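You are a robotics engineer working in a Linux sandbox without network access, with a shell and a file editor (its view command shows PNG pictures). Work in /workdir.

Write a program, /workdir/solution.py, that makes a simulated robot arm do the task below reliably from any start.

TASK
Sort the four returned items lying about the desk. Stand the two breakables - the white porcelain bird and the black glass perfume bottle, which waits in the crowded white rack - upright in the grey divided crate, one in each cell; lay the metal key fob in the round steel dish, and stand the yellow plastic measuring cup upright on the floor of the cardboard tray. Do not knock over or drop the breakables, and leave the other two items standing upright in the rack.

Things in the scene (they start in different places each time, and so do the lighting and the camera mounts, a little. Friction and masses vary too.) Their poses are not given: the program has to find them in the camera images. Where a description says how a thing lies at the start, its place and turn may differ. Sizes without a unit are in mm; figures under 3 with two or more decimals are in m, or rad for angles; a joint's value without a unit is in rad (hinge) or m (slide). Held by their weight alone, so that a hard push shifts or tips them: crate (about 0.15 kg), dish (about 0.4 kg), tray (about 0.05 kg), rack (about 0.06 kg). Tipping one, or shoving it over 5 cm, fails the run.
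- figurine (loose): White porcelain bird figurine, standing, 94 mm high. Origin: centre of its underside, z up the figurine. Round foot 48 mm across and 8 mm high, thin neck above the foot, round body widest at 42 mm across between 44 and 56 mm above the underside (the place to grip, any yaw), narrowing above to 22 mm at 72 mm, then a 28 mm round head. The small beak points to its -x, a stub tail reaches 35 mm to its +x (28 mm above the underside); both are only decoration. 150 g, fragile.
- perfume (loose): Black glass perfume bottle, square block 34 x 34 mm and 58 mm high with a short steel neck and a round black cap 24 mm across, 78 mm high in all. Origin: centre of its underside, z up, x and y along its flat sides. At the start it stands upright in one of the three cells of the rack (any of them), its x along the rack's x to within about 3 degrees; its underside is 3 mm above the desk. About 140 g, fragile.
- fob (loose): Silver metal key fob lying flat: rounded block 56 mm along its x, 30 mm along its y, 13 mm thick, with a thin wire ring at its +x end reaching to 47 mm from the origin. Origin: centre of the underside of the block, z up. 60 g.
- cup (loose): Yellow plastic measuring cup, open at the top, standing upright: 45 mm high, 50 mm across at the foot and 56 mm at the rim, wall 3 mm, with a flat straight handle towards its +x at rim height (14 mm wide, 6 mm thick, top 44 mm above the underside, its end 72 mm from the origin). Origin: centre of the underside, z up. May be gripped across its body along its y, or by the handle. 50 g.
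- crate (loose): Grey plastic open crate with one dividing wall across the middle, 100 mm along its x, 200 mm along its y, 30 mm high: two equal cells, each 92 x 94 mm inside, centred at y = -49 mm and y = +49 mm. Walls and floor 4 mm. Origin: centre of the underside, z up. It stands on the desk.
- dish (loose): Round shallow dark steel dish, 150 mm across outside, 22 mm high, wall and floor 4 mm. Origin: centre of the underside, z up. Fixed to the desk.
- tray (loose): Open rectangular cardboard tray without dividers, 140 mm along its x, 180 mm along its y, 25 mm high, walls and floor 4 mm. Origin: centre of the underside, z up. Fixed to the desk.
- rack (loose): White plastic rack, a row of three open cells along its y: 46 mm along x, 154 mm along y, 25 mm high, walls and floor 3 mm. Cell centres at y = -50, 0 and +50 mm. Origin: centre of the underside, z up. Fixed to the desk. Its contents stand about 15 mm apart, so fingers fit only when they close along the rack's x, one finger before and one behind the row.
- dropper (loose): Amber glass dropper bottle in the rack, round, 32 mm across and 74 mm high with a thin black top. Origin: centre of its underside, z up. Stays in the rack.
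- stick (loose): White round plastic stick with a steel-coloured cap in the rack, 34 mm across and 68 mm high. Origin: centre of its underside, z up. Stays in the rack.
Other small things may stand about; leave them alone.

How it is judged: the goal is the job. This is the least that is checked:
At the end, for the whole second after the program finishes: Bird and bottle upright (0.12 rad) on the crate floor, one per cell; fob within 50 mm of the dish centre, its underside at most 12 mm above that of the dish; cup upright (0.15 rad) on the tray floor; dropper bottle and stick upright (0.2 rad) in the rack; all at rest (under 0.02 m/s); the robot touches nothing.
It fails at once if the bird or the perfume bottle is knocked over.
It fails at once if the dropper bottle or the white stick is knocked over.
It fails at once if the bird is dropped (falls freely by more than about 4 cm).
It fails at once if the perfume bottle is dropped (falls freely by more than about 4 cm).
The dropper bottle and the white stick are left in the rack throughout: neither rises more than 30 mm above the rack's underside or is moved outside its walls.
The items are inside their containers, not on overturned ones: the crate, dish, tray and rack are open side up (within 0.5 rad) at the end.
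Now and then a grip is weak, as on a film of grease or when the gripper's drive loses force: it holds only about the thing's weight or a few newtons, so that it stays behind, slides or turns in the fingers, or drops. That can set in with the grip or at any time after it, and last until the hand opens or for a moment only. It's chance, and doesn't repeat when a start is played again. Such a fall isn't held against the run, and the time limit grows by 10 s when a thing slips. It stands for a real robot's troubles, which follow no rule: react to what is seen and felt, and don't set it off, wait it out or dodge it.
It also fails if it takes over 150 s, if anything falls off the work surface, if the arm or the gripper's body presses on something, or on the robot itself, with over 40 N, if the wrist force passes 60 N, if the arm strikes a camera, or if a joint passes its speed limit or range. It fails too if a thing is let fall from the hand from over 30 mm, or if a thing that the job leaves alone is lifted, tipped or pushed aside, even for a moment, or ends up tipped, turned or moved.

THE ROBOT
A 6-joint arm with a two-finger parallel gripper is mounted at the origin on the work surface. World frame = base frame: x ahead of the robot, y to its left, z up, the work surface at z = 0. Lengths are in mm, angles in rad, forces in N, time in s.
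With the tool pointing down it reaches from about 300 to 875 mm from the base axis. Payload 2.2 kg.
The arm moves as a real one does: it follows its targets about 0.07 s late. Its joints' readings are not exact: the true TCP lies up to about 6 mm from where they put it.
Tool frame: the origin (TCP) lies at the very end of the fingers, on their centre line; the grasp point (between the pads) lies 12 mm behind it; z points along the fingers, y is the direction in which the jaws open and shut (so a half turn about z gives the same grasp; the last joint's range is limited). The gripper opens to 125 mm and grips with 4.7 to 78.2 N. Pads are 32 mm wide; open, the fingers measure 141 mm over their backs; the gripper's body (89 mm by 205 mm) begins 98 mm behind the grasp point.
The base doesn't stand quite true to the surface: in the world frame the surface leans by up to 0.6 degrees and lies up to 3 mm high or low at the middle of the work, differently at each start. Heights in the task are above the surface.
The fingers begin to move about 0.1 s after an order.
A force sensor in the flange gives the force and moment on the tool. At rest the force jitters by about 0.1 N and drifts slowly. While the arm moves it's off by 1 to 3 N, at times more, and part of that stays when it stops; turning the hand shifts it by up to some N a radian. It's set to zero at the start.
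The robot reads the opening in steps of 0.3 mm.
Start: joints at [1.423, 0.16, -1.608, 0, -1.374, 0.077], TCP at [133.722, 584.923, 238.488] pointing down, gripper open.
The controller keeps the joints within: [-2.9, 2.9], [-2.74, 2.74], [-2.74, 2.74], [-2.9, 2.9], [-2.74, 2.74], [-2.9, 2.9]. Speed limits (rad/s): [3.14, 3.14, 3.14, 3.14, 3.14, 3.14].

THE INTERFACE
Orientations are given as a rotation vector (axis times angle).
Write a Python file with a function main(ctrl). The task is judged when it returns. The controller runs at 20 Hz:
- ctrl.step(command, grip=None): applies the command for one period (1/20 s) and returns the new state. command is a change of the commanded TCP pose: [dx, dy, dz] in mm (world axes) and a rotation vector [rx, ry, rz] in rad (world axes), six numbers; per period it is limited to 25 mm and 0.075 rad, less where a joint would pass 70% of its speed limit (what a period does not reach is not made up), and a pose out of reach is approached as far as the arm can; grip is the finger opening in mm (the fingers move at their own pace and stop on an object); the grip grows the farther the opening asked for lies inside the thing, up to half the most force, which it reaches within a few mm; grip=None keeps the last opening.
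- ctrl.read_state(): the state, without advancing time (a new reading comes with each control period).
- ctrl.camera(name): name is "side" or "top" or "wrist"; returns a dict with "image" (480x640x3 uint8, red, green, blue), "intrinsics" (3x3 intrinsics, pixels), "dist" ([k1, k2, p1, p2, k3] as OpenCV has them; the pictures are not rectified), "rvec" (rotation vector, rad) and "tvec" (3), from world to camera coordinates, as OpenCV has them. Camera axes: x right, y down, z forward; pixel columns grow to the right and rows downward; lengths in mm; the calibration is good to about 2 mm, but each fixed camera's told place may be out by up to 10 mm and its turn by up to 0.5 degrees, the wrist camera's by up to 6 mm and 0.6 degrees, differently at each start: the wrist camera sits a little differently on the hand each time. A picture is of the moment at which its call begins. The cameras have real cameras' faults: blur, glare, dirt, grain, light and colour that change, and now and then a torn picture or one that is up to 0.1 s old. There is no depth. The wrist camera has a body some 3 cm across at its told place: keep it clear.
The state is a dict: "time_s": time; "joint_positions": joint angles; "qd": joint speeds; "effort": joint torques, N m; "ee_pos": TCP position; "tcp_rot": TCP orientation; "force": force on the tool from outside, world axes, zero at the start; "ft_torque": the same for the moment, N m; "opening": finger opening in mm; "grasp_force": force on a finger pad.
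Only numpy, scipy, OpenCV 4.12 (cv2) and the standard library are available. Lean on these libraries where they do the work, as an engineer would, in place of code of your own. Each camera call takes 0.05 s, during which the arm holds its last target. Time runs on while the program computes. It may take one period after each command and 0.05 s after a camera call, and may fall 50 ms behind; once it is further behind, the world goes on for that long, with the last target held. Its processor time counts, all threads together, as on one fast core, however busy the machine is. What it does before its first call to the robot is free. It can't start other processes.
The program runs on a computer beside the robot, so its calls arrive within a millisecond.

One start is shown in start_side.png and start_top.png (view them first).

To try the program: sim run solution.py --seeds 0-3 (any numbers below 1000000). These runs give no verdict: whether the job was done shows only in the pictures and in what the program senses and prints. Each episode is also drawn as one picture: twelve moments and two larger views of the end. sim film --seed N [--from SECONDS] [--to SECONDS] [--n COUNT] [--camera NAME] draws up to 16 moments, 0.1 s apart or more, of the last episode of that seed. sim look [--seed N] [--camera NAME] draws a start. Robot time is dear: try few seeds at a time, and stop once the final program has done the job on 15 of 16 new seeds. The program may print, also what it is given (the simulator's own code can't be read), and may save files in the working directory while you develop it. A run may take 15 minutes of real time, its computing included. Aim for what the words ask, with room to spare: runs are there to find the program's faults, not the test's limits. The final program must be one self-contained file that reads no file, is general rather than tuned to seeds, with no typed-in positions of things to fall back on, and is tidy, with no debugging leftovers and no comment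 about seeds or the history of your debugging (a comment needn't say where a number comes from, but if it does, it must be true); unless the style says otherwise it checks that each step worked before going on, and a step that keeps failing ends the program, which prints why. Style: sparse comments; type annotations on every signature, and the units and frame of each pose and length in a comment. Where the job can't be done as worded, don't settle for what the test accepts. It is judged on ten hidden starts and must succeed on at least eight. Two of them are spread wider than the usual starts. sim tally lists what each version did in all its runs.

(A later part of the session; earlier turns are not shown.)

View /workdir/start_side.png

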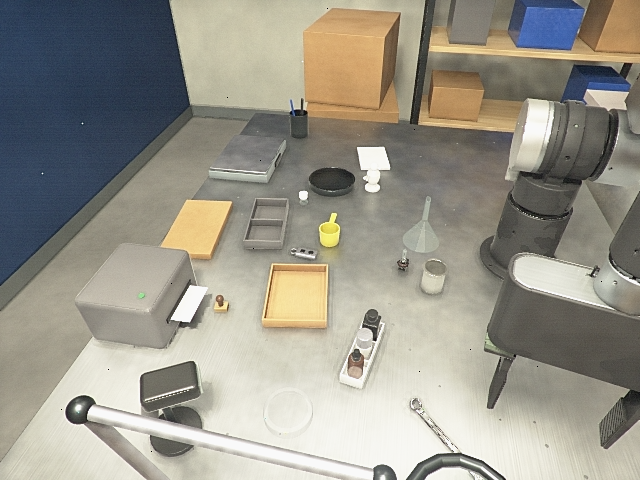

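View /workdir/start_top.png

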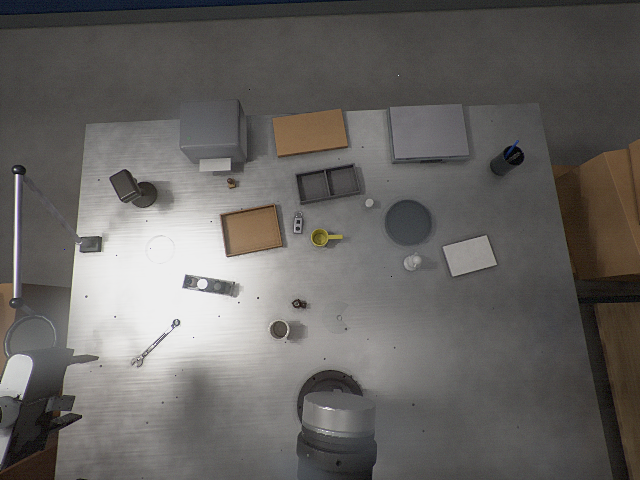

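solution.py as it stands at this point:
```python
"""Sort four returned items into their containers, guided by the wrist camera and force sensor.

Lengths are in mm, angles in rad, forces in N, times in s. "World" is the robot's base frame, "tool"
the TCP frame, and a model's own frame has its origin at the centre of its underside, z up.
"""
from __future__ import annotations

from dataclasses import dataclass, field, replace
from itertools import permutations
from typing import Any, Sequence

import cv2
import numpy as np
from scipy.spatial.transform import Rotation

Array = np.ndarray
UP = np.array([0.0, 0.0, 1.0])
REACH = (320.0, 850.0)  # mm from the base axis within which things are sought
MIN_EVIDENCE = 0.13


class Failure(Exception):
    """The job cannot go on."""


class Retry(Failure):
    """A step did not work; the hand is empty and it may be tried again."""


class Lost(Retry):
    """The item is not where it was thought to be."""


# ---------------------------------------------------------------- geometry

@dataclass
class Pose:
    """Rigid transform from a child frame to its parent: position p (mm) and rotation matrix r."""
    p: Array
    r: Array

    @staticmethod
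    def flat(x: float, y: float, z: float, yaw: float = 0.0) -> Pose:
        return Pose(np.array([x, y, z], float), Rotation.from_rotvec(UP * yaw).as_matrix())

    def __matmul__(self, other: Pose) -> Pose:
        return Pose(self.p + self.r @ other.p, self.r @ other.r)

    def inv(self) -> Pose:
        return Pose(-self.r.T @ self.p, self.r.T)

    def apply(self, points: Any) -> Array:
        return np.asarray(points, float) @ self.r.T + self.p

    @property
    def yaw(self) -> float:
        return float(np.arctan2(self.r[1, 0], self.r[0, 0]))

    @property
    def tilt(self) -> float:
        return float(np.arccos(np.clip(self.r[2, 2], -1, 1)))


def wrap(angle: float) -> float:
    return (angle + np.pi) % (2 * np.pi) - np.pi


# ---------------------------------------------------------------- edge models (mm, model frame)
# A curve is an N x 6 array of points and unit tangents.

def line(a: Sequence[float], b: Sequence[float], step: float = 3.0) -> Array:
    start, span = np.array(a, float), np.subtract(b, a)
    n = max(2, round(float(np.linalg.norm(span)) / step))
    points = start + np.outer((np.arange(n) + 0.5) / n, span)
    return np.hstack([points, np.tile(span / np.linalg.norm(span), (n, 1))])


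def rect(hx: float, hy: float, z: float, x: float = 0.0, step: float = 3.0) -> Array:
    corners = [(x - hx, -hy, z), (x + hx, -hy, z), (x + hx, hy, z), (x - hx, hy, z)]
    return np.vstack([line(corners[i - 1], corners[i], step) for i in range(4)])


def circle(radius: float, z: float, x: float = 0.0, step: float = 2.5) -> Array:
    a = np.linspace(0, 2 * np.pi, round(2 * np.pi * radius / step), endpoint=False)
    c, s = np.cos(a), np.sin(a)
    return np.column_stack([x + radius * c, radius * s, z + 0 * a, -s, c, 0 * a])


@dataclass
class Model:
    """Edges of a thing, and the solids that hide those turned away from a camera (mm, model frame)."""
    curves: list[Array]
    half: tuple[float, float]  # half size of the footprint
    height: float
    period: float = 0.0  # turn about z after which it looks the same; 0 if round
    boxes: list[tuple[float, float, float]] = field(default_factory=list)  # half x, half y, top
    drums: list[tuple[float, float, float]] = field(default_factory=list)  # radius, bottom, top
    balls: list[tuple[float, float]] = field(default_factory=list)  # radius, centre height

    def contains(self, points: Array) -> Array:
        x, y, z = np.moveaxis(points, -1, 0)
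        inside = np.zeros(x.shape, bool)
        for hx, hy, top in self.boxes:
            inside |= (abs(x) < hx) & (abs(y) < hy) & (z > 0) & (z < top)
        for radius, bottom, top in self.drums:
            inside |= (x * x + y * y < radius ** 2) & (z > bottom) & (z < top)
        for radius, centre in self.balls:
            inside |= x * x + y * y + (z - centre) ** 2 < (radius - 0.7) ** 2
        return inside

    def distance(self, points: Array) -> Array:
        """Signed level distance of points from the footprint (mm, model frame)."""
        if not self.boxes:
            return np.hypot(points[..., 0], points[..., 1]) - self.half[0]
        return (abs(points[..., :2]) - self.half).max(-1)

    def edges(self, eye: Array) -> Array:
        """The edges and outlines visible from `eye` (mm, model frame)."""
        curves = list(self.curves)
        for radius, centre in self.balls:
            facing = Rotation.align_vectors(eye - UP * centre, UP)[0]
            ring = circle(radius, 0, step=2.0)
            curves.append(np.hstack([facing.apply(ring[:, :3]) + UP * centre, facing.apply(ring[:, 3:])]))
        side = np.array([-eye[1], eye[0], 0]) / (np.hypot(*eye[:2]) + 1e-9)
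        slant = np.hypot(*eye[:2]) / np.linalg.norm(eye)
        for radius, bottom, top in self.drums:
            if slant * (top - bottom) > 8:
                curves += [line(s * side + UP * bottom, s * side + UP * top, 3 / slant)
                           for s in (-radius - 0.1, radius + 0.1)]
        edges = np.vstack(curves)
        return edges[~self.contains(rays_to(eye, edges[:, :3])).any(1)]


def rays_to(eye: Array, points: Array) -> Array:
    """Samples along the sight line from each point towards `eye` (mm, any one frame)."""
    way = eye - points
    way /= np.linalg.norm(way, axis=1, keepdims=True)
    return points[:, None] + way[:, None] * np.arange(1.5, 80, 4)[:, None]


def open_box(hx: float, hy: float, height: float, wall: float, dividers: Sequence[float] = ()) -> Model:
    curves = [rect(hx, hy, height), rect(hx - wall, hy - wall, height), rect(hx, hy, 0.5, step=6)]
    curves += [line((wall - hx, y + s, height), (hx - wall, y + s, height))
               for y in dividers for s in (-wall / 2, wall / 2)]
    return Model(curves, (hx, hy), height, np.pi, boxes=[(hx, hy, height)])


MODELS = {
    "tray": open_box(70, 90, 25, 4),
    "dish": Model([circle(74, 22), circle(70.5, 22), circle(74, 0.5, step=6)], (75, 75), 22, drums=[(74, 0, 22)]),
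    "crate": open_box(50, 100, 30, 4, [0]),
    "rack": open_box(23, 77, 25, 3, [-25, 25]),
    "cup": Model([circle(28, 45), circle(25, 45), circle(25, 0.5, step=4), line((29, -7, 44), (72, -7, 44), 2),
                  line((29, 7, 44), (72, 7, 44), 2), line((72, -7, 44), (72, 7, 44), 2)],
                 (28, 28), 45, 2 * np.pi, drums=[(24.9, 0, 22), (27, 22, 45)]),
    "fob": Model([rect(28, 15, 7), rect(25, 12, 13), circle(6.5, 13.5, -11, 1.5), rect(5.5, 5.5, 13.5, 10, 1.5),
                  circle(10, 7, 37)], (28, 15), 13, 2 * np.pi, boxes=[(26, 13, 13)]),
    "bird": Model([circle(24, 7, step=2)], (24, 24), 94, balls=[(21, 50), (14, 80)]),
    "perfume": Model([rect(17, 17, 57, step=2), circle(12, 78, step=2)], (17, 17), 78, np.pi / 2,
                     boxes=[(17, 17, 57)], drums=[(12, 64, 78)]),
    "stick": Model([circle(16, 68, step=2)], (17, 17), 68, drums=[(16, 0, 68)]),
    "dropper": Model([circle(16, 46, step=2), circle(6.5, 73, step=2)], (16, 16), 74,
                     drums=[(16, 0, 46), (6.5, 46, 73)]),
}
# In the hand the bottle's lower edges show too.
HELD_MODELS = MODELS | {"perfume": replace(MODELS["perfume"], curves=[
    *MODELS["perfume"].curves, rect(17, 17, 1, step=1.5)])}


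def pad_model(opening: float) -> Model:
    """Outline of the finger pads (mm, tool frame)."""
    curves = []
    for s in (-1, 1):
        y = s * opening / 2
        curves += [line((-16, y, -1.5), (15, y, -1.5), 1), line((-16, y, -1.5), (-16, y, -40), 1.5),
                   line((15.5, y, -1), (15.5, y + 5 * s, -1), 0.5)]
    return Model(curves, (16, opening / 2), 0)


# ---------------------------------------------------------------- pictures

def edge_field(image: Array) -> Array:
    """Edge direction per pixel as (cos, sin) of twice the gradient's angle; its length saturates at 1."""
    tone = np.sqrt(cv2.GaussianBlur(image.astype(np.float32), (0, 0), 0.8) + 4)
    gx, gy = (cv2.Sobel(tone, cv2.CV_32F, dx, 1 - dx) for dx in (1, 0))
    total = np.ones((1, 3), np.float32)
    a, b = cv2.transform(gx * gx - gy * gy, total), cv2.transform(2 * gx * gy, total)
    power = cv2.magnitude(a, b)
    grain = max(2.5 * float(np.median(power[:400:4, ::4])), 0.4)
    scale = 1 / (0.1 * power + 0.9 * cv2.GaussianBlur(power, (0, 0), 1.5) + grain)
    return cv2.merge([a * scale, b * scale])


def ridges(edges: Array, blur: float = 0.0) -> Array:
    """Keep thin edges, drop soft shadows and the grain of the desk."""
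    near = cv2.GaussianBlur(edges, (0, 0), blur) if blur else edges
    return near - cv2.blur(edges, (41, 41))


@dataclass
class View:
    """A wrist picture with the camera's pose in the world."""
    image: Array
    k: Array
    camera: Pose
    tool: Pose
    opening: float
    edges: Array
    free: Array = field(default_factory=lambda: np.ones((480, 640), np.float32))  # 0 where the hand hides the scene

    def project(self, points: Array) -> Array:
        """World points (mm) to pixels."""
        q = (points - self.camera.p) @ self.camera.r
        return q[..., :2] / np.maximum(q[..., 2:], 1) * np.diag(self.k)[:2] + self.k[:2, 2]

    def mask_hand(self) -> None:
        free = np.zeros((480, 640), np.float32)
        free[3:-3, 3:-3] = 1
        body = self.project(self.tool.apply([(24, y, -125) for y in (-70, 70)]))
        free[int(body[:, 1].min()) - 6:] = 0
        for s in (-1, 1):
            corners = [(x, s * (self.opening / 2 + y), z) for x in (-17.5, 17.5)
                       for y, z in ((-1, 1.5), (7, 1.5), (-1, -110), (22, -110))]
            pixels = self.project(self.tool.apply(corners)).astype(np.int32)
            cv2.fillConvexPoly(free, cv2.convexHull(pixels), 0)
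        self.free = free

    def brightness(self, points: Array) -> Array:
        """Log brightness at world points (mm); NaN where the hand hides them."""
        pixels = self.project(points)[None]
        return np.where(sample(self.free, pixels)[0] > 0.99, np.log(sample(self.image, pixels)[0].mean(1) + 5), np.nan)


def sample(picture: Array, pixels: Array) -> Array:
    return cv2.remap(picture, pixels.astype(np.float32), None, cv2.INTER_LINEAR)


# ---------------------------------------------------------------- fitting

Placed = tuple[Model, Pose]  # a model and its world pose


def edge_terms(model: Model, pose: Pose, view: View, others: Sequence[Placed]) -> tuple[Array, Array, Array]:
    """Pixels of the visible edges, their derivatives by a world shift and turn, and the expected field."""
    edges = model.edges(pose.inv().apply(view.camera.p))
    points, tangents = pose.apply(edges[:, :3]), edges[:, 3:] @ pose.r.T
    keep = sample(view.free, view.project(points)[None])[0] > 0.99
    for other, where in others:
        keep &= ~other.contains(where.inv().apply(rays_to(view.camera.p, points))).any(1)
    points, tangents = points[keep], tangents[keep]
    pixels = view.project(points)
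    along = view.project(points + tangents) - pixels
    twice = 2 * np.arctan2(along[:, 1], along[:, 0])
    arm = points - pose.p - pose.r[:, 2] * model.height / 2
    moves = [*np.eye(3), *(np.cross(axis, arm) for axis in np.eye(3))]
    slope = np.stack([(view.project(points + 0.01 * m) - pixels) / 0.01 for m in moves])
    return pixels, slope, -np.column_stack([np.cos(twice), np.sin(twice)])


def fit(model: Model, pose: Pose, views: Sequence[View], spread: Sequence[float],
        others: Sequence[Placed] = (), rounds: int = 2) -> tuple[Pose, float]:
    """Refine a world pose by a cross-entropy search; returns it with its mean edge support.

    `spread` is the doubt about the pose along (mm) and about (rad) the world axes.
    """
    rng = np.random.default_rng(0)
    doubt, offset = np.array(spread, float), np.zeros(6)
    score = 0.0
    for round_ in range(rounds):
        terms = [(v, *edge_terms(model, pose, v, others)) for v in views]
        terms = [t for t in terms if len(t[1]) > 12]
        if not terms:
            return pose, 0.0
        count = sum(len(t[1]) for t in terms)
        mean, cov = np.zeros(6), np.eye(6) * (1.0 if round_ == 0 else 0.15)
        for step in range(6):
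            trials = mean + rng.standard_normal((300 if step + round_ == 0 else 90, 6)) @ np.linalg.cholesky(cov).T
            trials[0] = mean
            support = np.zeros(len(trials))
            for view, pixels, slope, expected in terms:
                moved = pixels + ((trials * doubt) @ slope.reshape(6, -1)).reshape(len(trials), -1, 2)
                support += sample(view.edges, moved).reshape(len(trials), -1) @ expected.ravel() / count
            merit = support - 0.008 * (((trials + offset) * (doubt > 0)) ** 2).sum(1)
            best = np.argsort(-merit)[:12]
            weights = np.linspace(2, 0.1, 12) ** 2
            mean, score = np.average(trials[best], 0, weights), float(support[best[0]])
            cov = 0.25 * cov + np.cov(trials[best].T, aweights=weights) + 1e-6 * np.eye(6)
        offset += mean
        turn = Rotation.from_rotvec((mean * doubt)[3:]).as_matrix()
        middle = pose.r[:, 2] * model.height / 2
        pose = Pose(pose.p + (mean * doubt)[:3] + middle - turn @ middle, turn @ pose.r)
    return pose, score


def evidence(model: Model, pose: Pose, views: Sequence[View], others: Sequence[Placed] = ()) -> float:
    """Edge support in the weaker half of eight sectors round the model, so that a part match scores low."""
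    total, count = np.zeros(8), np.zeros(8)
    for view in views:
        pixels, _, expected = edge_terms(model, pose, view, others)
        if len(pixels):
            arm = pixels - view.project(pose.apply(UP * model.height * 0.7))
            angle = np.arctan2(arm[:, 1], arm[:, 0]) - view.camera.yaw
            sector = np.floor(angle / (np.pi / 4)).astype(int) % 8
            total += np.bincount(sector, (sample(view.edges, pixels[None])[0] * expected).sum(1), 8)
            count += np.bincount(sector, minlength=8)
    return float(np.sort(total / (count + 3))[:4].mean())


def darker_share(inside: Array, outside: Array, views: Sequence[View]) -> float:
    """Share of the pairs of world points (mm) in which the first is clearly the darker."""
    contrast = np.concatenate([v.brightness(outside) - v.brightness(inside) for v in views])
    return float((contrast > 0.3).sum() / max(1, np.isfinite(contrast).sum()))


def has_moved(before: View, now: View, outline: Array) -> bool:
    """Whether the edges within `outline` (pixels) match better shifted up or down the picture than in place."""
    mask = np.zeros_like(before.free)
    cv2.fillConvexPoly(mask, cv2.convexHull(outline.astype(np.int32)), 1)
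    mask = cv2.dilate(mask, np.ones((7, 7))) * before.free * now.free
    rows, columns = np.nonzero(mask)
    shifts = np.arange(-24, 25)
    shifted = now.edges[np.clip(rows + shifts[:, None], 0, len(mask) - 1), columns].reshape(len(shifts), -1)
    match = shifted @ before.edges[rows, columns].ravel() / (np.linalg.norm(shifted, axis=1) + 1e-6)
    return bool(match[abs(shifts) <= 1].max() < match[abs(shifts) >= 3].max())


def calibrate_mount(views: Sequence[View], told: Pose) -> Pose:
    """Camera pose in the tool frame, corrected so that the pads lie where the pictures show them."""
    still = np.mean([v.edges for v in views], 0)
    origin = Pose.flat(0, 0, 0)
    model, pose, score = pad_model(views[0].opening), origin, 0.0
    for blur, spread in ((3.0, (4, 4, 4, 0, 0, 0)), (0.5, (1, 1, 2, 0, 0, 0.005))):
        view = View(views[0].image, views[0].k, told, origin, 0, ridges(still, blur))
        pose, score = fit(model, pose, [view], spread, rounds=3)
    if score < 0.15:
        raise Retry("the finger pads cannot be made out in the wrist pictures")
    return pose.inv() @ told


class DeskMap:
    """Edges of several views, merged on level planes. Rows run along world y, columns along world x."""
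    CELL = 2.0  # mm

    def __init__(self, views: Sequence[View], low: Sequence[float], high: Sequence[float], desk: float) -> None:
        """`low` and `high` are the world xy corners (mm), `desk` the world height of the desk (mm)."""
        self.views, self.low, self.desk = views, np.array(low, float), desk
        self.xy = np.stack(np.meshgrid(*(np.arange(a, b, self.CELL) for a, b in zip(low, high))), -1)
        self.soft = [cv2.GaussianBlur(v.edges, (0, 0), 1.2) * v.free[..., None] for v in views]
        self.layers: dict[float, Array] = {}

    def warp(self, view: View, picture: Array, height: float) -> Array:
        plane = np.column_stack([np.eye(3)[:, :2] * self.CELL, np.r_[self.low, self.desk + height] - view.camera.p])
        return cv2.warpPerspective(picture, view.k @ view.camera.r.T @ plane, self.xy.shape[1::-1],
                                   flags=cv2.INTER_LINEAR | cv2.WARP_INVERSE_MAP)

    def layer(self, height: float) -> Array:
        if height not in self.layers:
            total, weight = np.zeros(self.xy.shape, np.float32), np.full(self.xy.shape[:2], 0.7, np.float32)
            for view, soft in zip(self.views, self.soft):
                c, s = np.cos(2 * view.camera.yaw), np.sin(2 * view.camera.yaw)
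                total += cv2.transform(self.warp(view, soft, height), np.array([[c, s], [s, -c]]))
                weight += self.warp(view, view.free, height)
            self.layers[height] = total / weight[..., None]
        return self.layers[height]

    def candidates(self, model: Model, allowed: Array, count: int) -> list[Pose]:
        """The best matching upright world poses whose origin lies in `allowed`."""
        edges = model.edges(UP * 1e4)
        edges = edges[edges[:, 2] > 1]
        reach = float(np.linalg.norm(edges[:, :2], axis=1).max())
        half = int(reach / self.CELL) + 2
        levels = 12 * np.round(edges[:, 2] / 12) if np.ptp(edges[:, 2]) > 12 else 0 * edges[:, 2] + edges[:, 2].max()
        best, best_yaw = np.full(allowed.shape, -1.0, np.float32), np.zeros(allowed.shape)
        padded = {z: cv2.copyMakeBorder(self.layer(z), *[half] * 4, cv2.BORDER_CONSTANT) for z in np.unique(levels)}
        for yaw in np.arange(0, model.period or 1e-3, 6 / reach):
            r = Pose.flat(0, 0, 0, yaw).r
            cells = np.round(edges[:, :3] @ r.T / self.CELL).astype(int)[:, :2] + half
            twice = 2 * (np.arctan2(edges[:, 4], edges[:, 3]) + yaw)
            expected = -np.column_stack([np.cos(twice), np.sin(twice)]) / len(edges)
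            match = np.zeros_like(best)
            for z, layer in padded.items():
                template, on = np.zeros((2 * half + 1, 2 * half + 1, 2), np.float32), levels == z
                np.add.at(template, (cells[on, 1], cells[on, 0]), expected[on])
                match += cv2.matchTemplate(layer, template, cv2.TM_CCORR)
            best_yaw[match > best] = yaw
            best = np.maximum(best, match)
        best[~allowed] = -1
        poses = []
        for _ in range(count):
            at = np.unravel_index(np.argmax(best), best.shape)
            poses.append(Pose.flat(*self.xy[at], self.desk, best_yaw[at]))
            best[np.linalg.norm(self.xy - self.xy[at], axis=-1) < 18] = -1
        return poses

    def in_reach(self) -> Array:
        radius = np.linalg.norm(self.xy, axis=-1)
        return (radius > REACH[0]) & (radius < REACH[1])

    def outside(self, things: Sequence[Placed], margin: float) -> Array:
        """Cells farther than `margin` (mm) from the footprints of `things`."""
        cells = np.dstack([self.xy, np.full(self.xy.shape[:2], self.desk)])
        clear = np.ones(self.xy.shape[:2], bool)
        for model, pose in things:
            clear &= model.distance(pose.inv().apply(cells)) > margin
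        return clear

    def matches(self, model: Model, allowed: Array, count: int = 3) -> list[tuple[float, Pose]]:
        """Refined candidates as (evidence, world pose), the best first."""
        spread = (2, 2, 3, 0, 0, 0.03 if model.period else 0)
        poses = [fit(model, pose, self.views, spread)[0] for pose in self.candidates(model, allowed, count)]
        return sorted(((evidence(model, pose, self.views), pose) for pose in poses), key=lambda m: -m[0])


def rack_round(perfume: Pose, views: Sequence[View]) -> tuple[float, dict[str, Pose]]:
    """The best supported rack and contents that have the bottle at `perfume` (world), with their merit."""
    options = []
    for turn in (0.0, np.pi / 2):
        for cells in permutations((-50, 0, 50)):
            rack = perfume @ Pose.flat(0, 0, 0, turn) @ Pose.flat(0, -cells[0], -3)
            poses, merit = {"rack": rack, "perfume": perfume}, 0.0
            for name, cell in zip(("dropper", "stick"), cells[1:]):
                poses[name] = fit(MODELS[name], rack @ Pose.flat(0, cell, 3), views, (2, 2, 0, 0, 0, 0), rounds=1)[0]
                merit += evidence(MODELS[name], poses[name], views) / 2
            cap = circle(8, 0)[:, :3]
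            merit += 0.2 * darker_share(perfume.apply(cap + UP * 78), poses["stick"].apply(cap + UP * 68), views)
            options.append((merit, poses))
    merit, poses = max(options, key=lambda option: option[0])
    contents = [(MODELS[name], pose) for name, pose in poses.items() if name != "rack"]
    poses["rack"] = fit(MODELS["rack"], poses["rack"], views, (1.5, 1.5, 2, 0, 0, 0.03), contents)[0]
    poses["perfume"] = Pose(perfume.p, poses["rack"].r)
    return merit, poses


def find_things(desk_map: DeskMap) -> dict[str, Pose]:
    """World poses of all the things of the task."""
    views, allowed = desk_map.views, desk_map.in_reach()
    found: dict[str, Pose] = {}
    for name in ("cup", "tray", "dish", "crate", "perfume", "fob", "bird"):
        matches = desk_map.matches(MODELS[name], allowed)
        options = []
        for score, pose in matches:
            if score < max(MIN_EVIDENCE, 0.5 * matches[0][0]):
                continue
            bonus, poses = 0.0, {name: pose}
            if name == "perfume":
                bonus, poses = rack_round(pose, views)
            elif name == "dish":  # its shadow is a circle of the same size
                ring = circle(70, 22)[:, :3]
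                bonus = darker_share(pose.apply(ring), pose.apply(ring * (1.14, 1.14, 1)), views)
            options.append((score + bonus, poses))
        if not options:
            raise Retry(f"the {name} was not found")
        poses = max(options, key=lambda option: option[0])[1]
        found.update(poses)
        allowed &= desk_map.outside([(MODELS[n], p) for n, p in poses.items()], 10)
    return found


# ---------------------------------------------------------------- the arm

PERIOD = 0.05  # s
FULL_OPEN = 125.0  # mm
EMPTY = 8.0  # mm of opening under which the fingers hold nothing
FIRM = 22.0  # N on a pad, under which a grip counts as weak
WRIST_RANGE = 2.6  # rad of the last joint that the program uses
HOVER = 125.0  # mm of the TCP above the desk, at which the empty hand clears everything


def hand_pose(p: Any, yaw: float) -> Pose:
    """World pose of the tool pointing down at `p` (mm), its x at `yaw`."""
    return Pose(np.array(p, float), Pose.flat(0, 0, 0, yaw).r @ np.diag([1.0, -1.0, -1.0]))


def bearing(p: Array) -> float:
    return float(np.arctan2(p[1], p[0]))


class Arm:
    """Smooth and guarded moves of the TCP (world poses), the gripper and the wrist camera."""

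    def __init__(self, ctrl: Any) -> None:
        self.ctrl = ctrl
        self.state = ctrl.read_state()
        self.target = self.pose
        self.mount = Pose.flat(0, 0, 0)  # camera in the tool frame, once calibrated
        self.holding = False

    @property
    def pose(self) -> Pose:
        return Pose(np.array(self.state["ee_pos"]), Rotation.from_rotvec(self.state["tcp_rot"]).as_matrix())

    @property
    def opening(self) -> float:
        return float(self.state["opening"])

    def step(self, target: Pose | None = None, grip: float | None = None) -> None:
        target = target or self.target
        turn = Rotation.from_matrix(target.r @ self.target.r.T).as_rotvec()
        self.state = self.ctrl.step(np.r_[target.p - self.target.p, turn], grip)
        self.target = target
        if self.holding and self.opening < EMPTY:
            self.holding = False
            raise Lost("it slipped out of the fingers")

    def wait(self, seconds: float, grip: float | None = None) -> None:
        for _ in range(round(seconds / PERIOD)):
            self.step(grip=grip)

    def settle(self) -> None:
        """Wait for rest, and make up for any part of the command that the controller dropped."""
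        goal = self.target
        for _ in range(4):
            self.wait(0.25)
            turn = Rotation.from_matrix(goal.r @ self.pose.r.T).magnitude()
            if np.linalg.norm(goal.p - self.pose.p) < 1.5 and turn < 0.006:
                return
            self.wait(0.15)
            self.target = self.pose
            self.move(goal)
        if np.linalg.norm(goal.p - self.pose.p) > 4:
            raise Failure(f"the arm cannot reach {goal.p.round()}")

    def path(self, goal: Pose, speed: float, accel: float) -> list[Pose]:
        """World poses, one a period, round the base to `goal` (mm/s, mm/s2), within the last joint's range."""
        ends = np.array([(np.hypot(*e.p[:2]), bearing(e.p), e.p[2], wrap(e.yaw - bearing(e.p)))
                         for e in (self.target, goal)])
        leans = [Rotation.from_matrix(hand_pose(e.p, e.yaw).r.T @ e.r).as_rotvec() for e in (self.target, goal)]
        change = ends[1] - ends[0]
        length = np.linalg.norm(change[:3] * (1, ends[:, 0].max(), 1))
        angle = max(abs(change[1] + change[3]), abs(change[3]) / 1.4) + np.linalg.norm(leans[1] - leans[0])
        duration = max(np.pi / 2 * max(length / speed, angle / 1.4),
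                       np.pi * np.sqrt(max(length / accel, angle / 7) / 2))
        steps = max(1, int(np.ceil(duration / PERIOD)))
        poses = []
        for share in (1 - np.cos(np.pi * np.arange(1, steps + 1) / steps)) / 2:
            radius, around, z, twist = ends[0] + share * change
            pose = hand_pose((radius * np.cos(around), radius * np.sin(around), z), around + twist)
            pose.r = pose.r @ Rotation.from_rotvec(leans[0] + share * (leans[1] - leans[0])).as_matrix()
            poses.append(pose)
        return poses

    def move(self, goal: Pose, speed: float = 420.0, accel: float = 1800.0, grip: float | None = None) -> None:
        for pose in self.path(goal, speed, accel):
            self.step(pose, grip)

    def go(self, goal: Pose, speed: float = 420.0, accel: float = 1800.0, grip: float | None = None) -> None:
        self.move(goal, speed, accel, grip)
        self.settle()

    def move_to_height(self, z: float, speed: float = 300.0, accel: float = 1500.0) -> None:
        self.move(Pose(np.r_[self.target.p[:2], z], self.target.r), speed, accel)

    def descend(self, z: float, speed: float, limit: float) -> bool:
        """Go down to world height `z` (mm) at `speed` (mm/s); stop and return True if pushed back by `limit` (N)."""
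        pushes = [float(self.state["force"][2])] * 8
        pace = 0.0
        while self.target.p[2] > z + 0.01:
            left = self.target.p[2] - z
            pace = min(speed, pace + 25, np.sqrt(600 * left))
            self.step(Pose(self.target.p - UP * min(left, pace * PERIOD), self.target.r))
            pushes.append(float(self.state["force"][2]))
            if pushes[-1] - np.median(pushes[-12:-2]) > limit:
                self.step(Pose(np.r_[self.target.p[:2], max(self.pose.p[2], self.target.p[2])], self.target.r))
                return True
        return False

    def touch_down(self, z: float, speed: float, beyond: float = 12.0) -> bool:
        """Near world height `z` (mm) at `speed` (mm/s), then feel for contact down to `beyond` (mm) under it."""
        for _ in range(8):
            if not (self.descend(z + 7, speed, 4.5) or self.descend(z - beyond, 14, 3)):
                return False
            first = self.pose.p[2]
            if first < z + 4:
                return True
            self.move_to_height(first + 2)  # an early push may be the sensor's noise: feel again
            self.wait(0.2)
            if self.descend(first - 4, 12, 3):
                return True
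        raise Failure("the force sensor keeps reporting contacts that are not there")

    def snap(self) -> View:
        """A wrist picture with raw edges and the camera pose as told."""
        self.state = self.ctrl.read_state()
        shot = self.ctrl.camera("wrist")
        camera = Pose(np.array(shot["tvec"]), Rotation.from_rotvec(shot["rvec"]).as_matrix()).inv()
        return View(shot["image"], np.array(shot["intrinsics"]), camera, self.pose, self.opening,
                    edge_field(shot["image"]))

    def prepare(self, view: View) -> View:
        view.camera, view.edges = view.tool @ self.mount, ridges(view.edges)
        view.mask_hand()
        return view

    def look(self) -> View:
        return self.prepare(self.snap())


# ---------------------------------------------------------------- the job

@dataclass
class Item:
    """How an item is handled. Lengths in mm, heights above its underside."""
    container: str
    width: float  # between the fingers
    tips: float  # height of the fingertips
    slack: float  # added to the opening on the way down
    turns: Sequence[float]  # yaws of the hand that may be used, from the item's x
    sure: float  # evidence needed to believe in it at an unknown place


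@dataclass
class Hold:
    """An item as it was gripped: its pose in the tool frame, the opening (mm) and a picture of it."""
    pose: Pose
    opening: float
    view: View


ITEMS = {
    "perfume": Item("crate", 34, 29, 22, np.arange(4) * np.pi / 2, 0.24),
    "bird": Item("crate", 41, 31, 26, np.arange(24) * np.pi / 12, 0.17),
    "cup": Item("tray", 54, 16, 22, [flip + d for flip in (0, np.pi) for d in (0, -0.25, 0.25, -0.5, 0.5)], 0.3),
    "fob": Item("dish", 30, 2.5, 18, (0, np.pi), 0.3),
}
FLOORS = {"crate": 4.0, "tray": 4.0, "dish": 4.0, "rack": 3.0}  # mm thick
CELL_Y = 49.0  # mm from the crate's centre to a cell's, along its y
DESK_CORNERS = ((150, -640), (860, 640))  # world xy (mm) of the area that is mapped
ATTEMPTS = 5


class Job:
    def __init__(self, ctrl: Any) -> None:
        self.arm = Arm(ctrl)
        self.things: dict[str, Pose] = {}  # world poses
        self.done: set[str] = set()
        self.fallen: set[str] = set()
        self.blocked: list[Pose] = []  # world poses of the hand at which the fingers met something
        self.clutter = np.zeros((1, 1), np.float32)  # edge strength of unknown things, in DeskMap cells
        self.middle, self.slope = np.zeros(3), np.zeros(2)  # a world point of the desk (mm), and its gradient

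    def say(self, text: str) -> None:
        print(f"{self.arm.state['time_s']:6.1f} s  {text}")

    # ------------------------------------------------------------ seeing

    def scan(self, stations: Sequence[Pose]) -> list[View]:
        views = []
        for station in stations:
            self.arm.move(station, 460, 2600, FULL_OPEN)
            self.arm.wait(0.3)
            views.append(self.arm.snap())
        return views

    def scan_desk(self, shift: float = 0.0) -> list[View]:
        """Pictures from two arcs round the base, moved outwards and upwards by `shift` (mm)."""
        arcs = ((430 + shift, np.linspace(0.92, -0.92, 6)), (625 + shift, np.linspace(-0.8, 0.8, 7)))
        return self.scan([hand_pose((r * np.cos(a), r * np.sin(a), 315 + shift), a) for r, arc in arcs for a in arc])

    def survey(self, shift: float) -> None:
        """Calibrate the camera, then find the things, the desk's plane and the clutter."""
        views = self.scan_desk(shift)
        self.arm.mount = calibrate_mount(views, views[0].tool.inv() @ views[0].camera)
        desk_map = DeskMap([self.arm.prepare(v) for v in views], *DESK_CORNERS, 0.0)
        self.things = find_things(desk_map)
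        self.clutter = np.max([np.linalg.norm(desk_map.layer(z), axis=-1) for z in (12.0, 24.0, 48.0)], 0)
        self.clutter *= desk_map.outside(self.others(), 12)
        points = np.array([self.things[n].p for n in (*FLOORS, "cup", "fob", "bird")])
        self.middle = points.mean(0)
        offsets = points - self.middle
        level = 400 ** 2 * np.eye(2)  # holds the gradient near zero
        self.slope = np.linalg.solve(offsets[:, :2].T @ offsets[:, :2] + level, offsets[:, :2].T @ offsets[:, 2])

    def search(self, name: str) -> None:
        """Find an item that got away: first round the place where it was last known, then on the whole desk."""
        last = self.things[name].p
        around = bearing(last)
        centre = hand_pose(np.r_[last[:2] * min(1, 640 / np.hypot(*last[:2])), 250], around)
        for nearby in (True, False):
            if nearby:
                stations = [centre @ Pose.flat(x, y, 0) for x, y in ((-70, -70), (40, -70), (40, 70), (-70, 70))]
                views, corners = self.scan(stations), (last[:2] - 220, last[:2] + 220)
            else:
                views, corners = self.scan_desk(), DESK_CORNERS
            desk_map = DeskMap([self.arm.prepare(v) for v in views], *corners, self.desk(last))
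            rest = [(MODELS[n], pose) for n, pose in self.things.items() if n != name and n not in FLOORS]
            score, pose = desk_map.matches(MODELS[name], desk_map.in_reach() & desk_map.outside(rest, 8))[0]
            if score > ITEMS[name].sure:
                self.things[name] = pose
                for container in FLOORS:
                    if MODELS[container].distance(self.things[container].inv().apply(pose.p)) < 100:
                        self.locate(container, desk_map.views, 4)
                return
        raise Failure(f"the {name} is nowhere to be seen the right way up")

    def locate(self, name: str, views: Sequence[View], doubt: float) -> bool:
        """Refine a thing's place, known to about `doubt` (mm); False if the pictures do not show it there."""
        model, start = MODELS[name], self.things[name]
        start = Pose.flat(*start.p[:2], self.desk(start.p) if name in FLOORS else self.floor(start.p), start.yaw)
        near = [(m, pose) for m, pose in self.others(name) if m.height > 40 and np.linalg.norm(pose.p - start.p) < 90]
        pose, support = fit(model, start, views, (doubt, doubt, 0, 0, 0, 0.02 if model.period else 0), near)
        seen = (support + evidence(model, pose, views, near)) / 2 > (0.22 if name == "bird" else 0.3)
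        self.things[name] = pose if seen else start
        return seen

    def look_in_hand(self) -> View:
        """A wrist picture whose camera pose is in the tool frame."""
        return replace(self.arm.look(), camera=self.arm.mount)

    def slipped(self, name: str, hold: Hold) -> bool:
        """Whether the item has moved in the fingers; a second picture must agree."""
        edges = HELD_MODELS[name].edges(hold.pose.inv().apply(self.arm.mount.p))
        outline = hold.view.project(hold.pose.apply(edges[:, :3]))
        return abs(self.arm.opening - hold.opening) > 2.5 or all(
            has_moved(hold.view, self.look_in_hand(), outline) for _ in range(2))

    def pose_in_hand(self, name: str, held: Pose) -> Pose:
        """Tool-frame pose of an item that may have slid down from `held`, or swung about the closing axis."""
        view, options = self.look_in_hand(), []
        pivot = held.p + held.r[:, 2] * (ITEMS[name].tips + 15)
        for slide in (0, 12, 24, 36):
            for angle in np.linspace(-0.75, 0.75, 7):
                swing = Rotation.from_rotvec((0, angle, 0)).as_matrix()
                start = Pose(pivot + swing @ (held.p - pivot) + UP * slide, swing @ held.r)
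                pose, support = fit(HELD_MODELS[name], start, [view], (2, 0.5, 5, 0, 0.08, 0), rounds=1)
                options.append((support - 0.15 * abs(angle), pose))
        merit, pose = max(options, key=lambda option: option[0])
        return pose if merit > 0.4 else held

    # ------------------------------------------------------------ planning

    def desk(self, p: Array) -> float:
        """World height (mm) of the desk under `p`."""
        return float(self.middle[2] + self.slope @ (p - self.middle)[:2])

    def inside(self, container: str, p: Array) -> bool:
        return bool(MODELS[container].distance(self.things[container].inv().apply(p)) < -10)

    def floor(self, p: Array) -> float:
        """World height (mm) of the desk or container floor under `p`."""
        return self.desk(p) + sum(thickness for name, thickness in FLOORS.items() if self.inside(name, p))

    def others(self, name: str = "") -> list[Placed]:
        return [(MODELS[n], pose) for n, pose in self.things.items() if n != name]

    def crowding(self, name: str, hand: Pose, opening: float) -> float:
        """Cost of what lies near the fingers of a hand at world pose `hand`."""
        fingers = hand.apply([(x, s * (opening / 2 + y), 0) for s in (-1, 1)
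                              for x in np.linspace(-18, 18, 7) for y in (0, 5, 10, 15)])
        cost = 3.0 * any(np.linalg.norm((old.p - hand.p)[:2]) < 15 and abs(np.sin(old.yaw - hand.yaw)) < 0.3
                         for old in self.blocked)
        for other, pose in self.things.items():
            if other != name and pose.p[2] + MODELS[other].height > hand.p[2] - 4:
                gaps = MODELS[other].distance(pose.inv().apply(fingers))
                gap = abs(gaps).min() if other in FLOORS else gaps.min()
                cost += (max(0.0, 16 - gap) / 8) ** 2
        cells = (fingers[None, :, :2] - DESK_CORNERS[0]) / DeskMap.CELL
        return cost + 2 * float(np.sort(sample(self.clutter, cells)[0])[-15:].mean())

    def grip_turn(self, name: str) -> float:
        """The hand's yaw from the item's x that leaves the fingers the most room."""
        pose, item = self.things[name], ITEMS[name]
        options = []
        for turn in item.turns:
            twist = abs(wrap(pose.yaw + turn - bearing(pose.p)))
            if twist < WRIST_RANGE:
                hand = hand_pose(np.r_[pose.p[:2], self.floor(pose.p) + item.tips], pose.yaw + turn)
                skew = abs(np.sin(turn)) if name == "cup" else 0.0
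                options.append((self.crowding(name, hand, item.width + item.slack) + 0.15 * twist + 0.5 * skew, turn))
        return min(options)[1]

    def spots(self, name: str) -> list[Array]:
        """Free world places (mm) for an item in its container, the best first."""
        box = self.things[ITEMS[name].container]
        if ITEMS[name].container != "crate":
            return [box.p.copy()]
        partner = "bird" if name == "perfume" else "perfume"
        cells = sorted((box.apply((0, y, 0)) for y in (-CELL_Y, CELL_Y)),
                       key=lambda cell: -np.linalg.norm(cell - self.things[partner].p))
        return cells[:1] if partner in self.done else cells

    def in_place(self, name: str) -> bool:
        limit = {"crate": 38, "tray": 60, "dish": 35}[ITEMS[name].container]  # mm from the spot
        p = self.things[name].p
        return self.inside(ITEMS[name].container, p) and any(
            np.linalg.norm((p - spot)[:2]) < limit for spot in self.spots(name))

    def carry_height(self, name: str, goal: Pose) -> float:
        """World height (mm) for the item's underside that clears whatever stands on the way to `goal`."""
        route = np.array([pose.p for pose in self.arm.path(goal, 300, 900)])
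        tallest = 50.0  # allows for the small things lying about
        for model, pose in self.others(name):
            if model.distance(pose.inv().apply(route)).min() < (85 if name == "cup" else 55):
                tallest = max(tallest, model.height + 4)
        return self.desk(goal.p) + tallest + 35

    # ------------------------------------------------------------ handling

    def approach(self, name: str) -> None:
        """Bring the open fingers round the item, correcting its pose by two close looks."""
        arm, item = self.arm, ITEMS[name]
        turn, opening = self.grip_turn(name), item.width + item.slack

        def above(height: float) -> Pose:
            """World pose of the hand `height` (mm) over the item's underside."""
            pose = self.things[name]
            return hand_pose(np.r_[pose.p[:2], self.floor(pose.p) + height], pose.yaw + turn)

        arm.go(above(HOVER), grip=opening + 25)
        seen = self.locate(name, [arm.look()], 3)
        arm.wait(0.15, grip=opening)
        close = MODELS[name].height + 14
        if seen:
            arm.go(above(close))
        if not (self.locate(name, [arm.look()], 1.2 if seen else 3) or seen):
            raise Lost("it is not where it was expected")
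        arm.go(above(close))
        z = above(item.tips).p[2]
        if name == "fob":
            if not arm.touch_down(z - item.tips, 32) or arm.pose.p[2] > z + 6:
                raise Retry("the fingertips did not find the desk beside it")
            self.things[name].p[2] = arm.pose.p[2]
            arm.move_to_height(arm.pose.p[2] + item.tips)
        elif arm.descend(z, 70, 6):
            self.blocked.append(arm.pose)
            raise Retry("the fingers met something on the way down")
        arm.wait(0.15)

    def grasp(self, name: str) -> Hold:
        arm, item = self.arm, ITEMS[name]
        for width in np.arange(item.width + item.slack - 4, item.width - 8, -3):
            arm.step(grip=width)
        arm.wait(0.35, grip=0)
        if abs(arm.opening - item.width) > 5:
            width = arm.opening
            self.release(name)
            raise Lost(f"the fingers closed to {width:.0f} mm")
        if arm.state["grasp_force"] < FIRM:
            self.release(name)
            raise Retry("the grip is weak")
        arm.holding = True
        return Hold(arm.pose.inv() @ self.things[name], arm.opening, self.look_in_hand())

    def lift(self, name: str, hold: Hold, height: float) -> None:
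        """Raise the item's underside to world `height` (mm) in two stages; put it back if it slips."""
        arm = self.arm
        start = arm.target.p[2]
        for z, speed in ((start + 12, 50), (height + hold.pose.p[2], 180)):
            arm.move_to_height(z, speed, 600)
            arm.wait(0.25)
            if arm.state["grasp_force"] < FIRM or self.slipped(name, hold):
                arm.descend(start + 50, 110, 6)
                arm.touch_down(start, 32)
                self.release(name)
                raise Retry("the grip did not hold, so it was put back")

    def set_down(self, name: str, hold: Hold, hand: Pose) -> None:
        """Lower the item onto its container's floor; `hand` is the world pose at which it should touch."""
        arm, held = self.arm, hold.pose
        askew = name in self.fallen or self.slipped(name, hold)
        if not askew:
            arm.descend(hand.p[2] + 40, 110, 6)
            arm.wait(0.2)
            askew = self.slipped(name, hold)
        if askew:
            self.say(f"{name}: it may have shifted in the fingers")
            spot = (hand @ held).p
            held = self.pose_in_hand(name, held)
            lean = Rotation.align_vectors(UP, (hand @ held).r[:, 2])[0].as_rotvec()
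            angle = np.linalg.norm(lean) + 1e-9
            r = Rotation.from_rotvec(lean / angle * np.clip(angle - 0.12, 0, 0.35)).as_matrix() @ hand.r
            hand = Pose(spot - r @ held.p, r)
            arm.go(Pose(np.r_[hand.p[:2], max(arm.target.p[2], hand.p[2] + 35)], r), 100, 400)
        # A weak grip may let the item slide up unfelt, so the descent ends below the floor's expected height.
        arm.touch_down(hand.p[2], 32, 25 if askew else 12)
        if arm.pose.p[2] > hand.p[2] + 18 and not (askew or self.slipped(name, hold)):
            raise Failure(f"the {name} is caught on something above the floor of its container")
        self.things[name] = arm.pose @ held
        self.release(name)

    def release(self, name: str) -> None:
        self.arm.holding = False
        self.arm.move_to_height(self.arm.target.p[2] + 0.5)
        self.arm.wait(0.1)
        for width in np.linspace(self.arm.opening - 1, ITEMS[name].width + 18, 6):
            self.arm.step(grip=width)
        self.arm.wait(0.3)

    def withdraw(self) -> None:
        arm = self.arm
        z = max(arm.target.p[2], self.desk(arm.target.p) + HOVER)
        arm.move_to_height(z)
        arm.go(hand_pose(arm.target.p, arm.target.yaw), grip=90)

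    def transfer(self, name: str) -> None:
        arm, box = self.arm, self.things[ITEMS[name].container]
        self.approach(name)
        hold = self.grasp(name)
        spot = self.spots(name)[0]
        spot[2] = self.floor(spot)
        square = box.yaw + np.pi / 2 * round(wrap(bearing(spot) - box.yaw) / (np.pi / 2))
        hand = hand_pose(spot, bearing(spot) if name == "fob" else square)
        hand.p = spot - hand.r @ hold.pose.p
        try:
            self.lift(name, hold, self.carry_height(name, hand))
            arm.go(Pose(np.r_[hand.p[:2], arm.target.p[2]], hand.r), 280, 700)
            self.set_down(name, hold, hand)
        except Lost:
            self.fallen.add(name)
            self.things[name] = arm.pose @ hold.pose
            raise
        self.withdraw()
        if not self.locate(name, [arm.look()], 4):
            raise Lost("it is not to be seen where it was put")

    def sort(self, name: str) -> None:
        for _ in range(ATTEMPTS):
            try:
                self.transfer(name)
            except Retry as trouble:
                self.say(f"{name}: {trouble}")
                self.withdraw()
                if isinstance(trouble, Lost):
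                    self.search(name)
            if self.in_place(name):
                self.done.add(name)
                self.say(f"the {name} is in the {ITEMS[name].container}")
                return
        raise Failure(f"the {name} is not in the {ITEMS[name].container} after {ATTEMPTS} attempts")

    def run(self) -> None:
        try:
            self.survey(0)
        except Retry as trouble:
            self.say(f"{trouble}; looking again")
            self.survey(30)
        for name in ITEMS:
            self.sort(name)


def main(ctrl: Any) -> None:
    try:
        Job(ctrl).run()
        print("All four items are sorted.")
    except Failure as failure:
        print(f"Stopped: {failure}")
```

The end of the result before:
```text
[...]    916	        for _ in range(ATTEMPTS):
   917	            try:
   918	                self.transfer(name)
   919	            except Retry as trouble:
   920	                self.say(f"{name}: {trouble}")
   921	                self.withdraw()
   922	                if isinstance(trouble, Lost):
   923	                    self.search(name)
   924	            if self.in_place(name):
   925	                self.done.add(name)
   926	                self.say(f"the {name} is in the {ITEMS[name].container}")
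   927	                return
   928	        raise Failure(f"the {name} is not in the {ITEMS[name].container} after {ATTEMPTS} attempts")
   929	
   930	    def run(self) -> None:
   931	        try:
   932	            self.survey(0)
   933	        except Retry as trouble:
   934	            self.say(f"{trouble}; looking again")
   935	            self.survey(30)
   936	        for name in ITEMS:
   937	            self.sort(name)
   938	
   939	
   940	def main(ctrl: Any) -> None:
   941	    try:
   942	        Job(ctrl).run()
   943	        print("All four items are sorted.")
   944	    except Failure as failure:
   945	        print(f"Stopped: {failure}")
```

```bash
cd /workdir; python3 - <<'E'
t=open('solution.py').read()
def rep(a,b):
    global t
    assert t.count(a)==1,a
    t=t.replace(a,b)
rep('''
    @property
    def tilt(self) -> float:
        return float(np.arccos(np.clip(self.r[2, 2], -1, 1)))
''','')
rep("its length saturates at 1.","its length levels off near 1.")
rep('"""A wrist picture with the camera\'s pose in the world."""','"""A wrist picture with its intrinsics, the world poses of camera and tool, and the opening (mm)."""')
rep('''    def mask_hand(self) -> None:
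''','''    def mask_hand(self) -> None:
        """Mask the gripper's body and fingers, whose corners are given in mm in the tool frame."""
''')
rep("        self.target = self.pose\n        self.mount","        self.target = self.pose  # commanded world pose of the TCP\n        self.mount")
rep('''    def go(self, goal: Pose, speed: float = 420.0, accel: float = 1800.0, grip: float | None = None) -> None:
''','''    def go(self, goal: Pose, speed: float = 420.0, accel: float = 1800.0, grip: float | None = None) -> None:
        """Move to the world pose `goal` (mm/s, mm/s2, opening in mm) and come to rest there."""
''')
rep('''accel: float = 1500.0) -> None:
''','''accel: float = 1500.0) -> None:
        """Move straight up or down to world height `z` (mm, mm/s, mm/s2)."""
''')
rep('''    def scan(self, stations: Sequence[Pose]) -> list[View]:
''','''    def scan(self, stations: Sequence[Pose]) -> list[View]:
        """A raw picture from each world pose of the TCP."""
''')
rep('''    def inside(self, container: str, p: Array) -> bool:
''','''    def inside(self, container: str, p: Array) -> bool:
        """Whether the world point `p` (mm) lies over the container's floor."""
''')
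rep('''def bearing(p: Array) -> float:
''','''def bearing(p: Array) -> float:
    """Angle round the base axis of the world point `p` (mm)."""
''')
rep("tallest = 50.0  # allows","tallest = 50.0  # mm above the desk; allows")
rep("close = MODELS[name].height + 14","close = MODELS[name].height + 14  # mm of the TCP above the item's underside")
rep("        start = arm.target.p[2]\n","        start = arm.target.p[2]  # world height (mm) of the TCP at the grip\n")
rep("hand = hand_pose(spot, bearing(spot) if name == \"fob\" else square)","hand = hand_pose(spot, bearing(spot) if name == \"fob\" else square)  # world pose at touch-down")
open('solution.py','w').write(t)
import ast
for n in ast.walk(ast.parse(t)):
    if isinstance(n,ast.FunctionDef):
        if n.returns is None or any(a.annotation is None and a.arg!='self' for a in n.args.args): print('unannotated',n.name)
        if t.count(n.name)<2: print('unused',n.name)
E
awk 'length>120' solution.py; grep -n -i -E 'dbg|seed' solution.py; sed -n 280,690p solution.py | grep -n print; md5sum solution.py
printf '%s\n' 1000-1001 1002-1003 1004-1005 1006-1007 | xargs -P 4 -I{} sh -c 'sim run solution.py --seeds {} > data/final_{}.txt 2>&1'; cat data/final_100*.txt | grep -v printed
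```

```text
unused main
unused __matmul__
118:        """Cells farther than `margin` (mm) from the footprints of `things`."""
363:        print(f"{self.arm.state['time_s']:6.1f} s  {text}")
1d0993ae97e6ea876b4038d6ac6a00b7  solution.py
seed 1000: ran (86.35 s, 6.1 s of it while the program computed)
  peaks (forces smoothed over 0.04 s; joint_speed as a share of its limit): {'wrist_N': 13.25, 'joint_speed': 0.34}
      34.3 s  the perfume is in the crate
      46.1 s  the bird is in the crate
      62.0 s  the cup is in the tray
      68.7 s  fob: the grip is weak
      85.0 s  the fob is in the dish
    All four items are sorted.
seed 1001: ran (83.58 s, 5.97 s of it while the program computed)
  peaks (forces smoothed over 0.04 s; joint_speed as a share of its limit): {'wrist_N': 14.75, 'joint_speed': 0.5}
      26.4 s  perfume: the grip did not hold, so it was put back
      39.0 s  the perfume is in the crate
      51.2 s  the bird is in the crate
      66.5 s  the cup is in the tray
      82.2 s  the fob is in the dish
    All four items are sorted.
seed 1000 drawn, picture: /workdir/pics/film_45_1000.png
seed 1001 drawn, picture: /workdir/pics/film_45_1001.png
2 run
seed 1002: ran (76.87 s, 6.87 s of it while the program computed)
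  peaks (forces smoothed over 0.04 s; joint_speed as a share of its limit): {'wrist_N': 7.67, 'joint_speed': 0.49}
      37.1 s  the perfume is in the crate
      49.4 s  the bird is in the crate
      62.5 s  the cup is in the tray
      75.5 s  the fob is in the dish
    All four items are sorted.
seed 1003: ran (76.78 s, 6.17 s of it while the program computed)
  peaks (forces smoothed over 0.04 s; joint_speed as a share of its limit): {'wrist_N': 9.36, 'joint_speed': 0.54}
      33.3 s  the perfume is in the crate
      47.1 s  the bird is in the crate
      60.0 s  the cup is in the tray
      75.4 s  the fob is in the dish
    All four items are sorted.
seed 1002 drawn, picture: /workdir/pics/film_43_1002.png
seed 1003 drawn, picture: /workdir/pics/film_43_1003.png
2 run
seed 1004: ran (75.1 s, 6.1 s of it while the program computed)
  peaks (forces smoothed over 0.04 s; joint_speed as a share of its limit): {'wrist_N': 6.22, 'joint_speed': 0.57}
      35.5 s  the perfume is in the crate
      46.9 s  the bird is in the crate
      59.5 s  the cup is in the tray
      73.8 s  the fob is in the dish
    All four items are sorted.
seed 1005: ran (77.28 s, 6.78 s of it while the program computed)
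  peaks (forces smoothed over 0.04 s; joint_speed as a share of its limit): {'wrist_N': 8.82, 'joint_speed': 0.41}
      35.8 s  the perfume is in the crate
      49.3 s  the bird is in the crate
      62.7 s  the cup is in the tray
      75.9 s  the fob is in the dish
    All four items are sorted.
seed 1004 drawn, picture: /workdir/pics/film_42_1004.png
seed 1005 drawn, picture: /workdir/pics/film_42_1005.png
2 run
seed 1006: ran (81.05 s, 6.35 s of it while the program computed)
  peaks (forces smoothed over 0.04 s; joint_speed as a share of its limit): {'wrist_N': 10.86, 'joint_speed': 0.45}
      34.2 s  the perfume is in the crate
      45.8 s  the bird is in the crate
      58.5 s  the cup is in the tray
      66.9 s  fob: the grip is weak
      79.7 s  the fob is in the dish
    All four items are sorted.
seed 1007: ran (78.88 s, 5.78 s of it while the program computed)
  peaks (forces smoothed over 0.04 s; joint_speed as a share of its limit): {'wrist_N': 7.41, 'joint_speed': 0.42}
      33.2 s  the perfume is in the crate
      46.7 s  the bird is in the crate
      62.7 s  the cup is in the tray
      77.5 s  the fob is in the dish
    All four items are sorted.
seed 1006 drawn, picture: /workdir/pics/film_40_1006.png
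seed 1007 drawn, picture: /workdir/pics/film_40_1007.png
2 run
```

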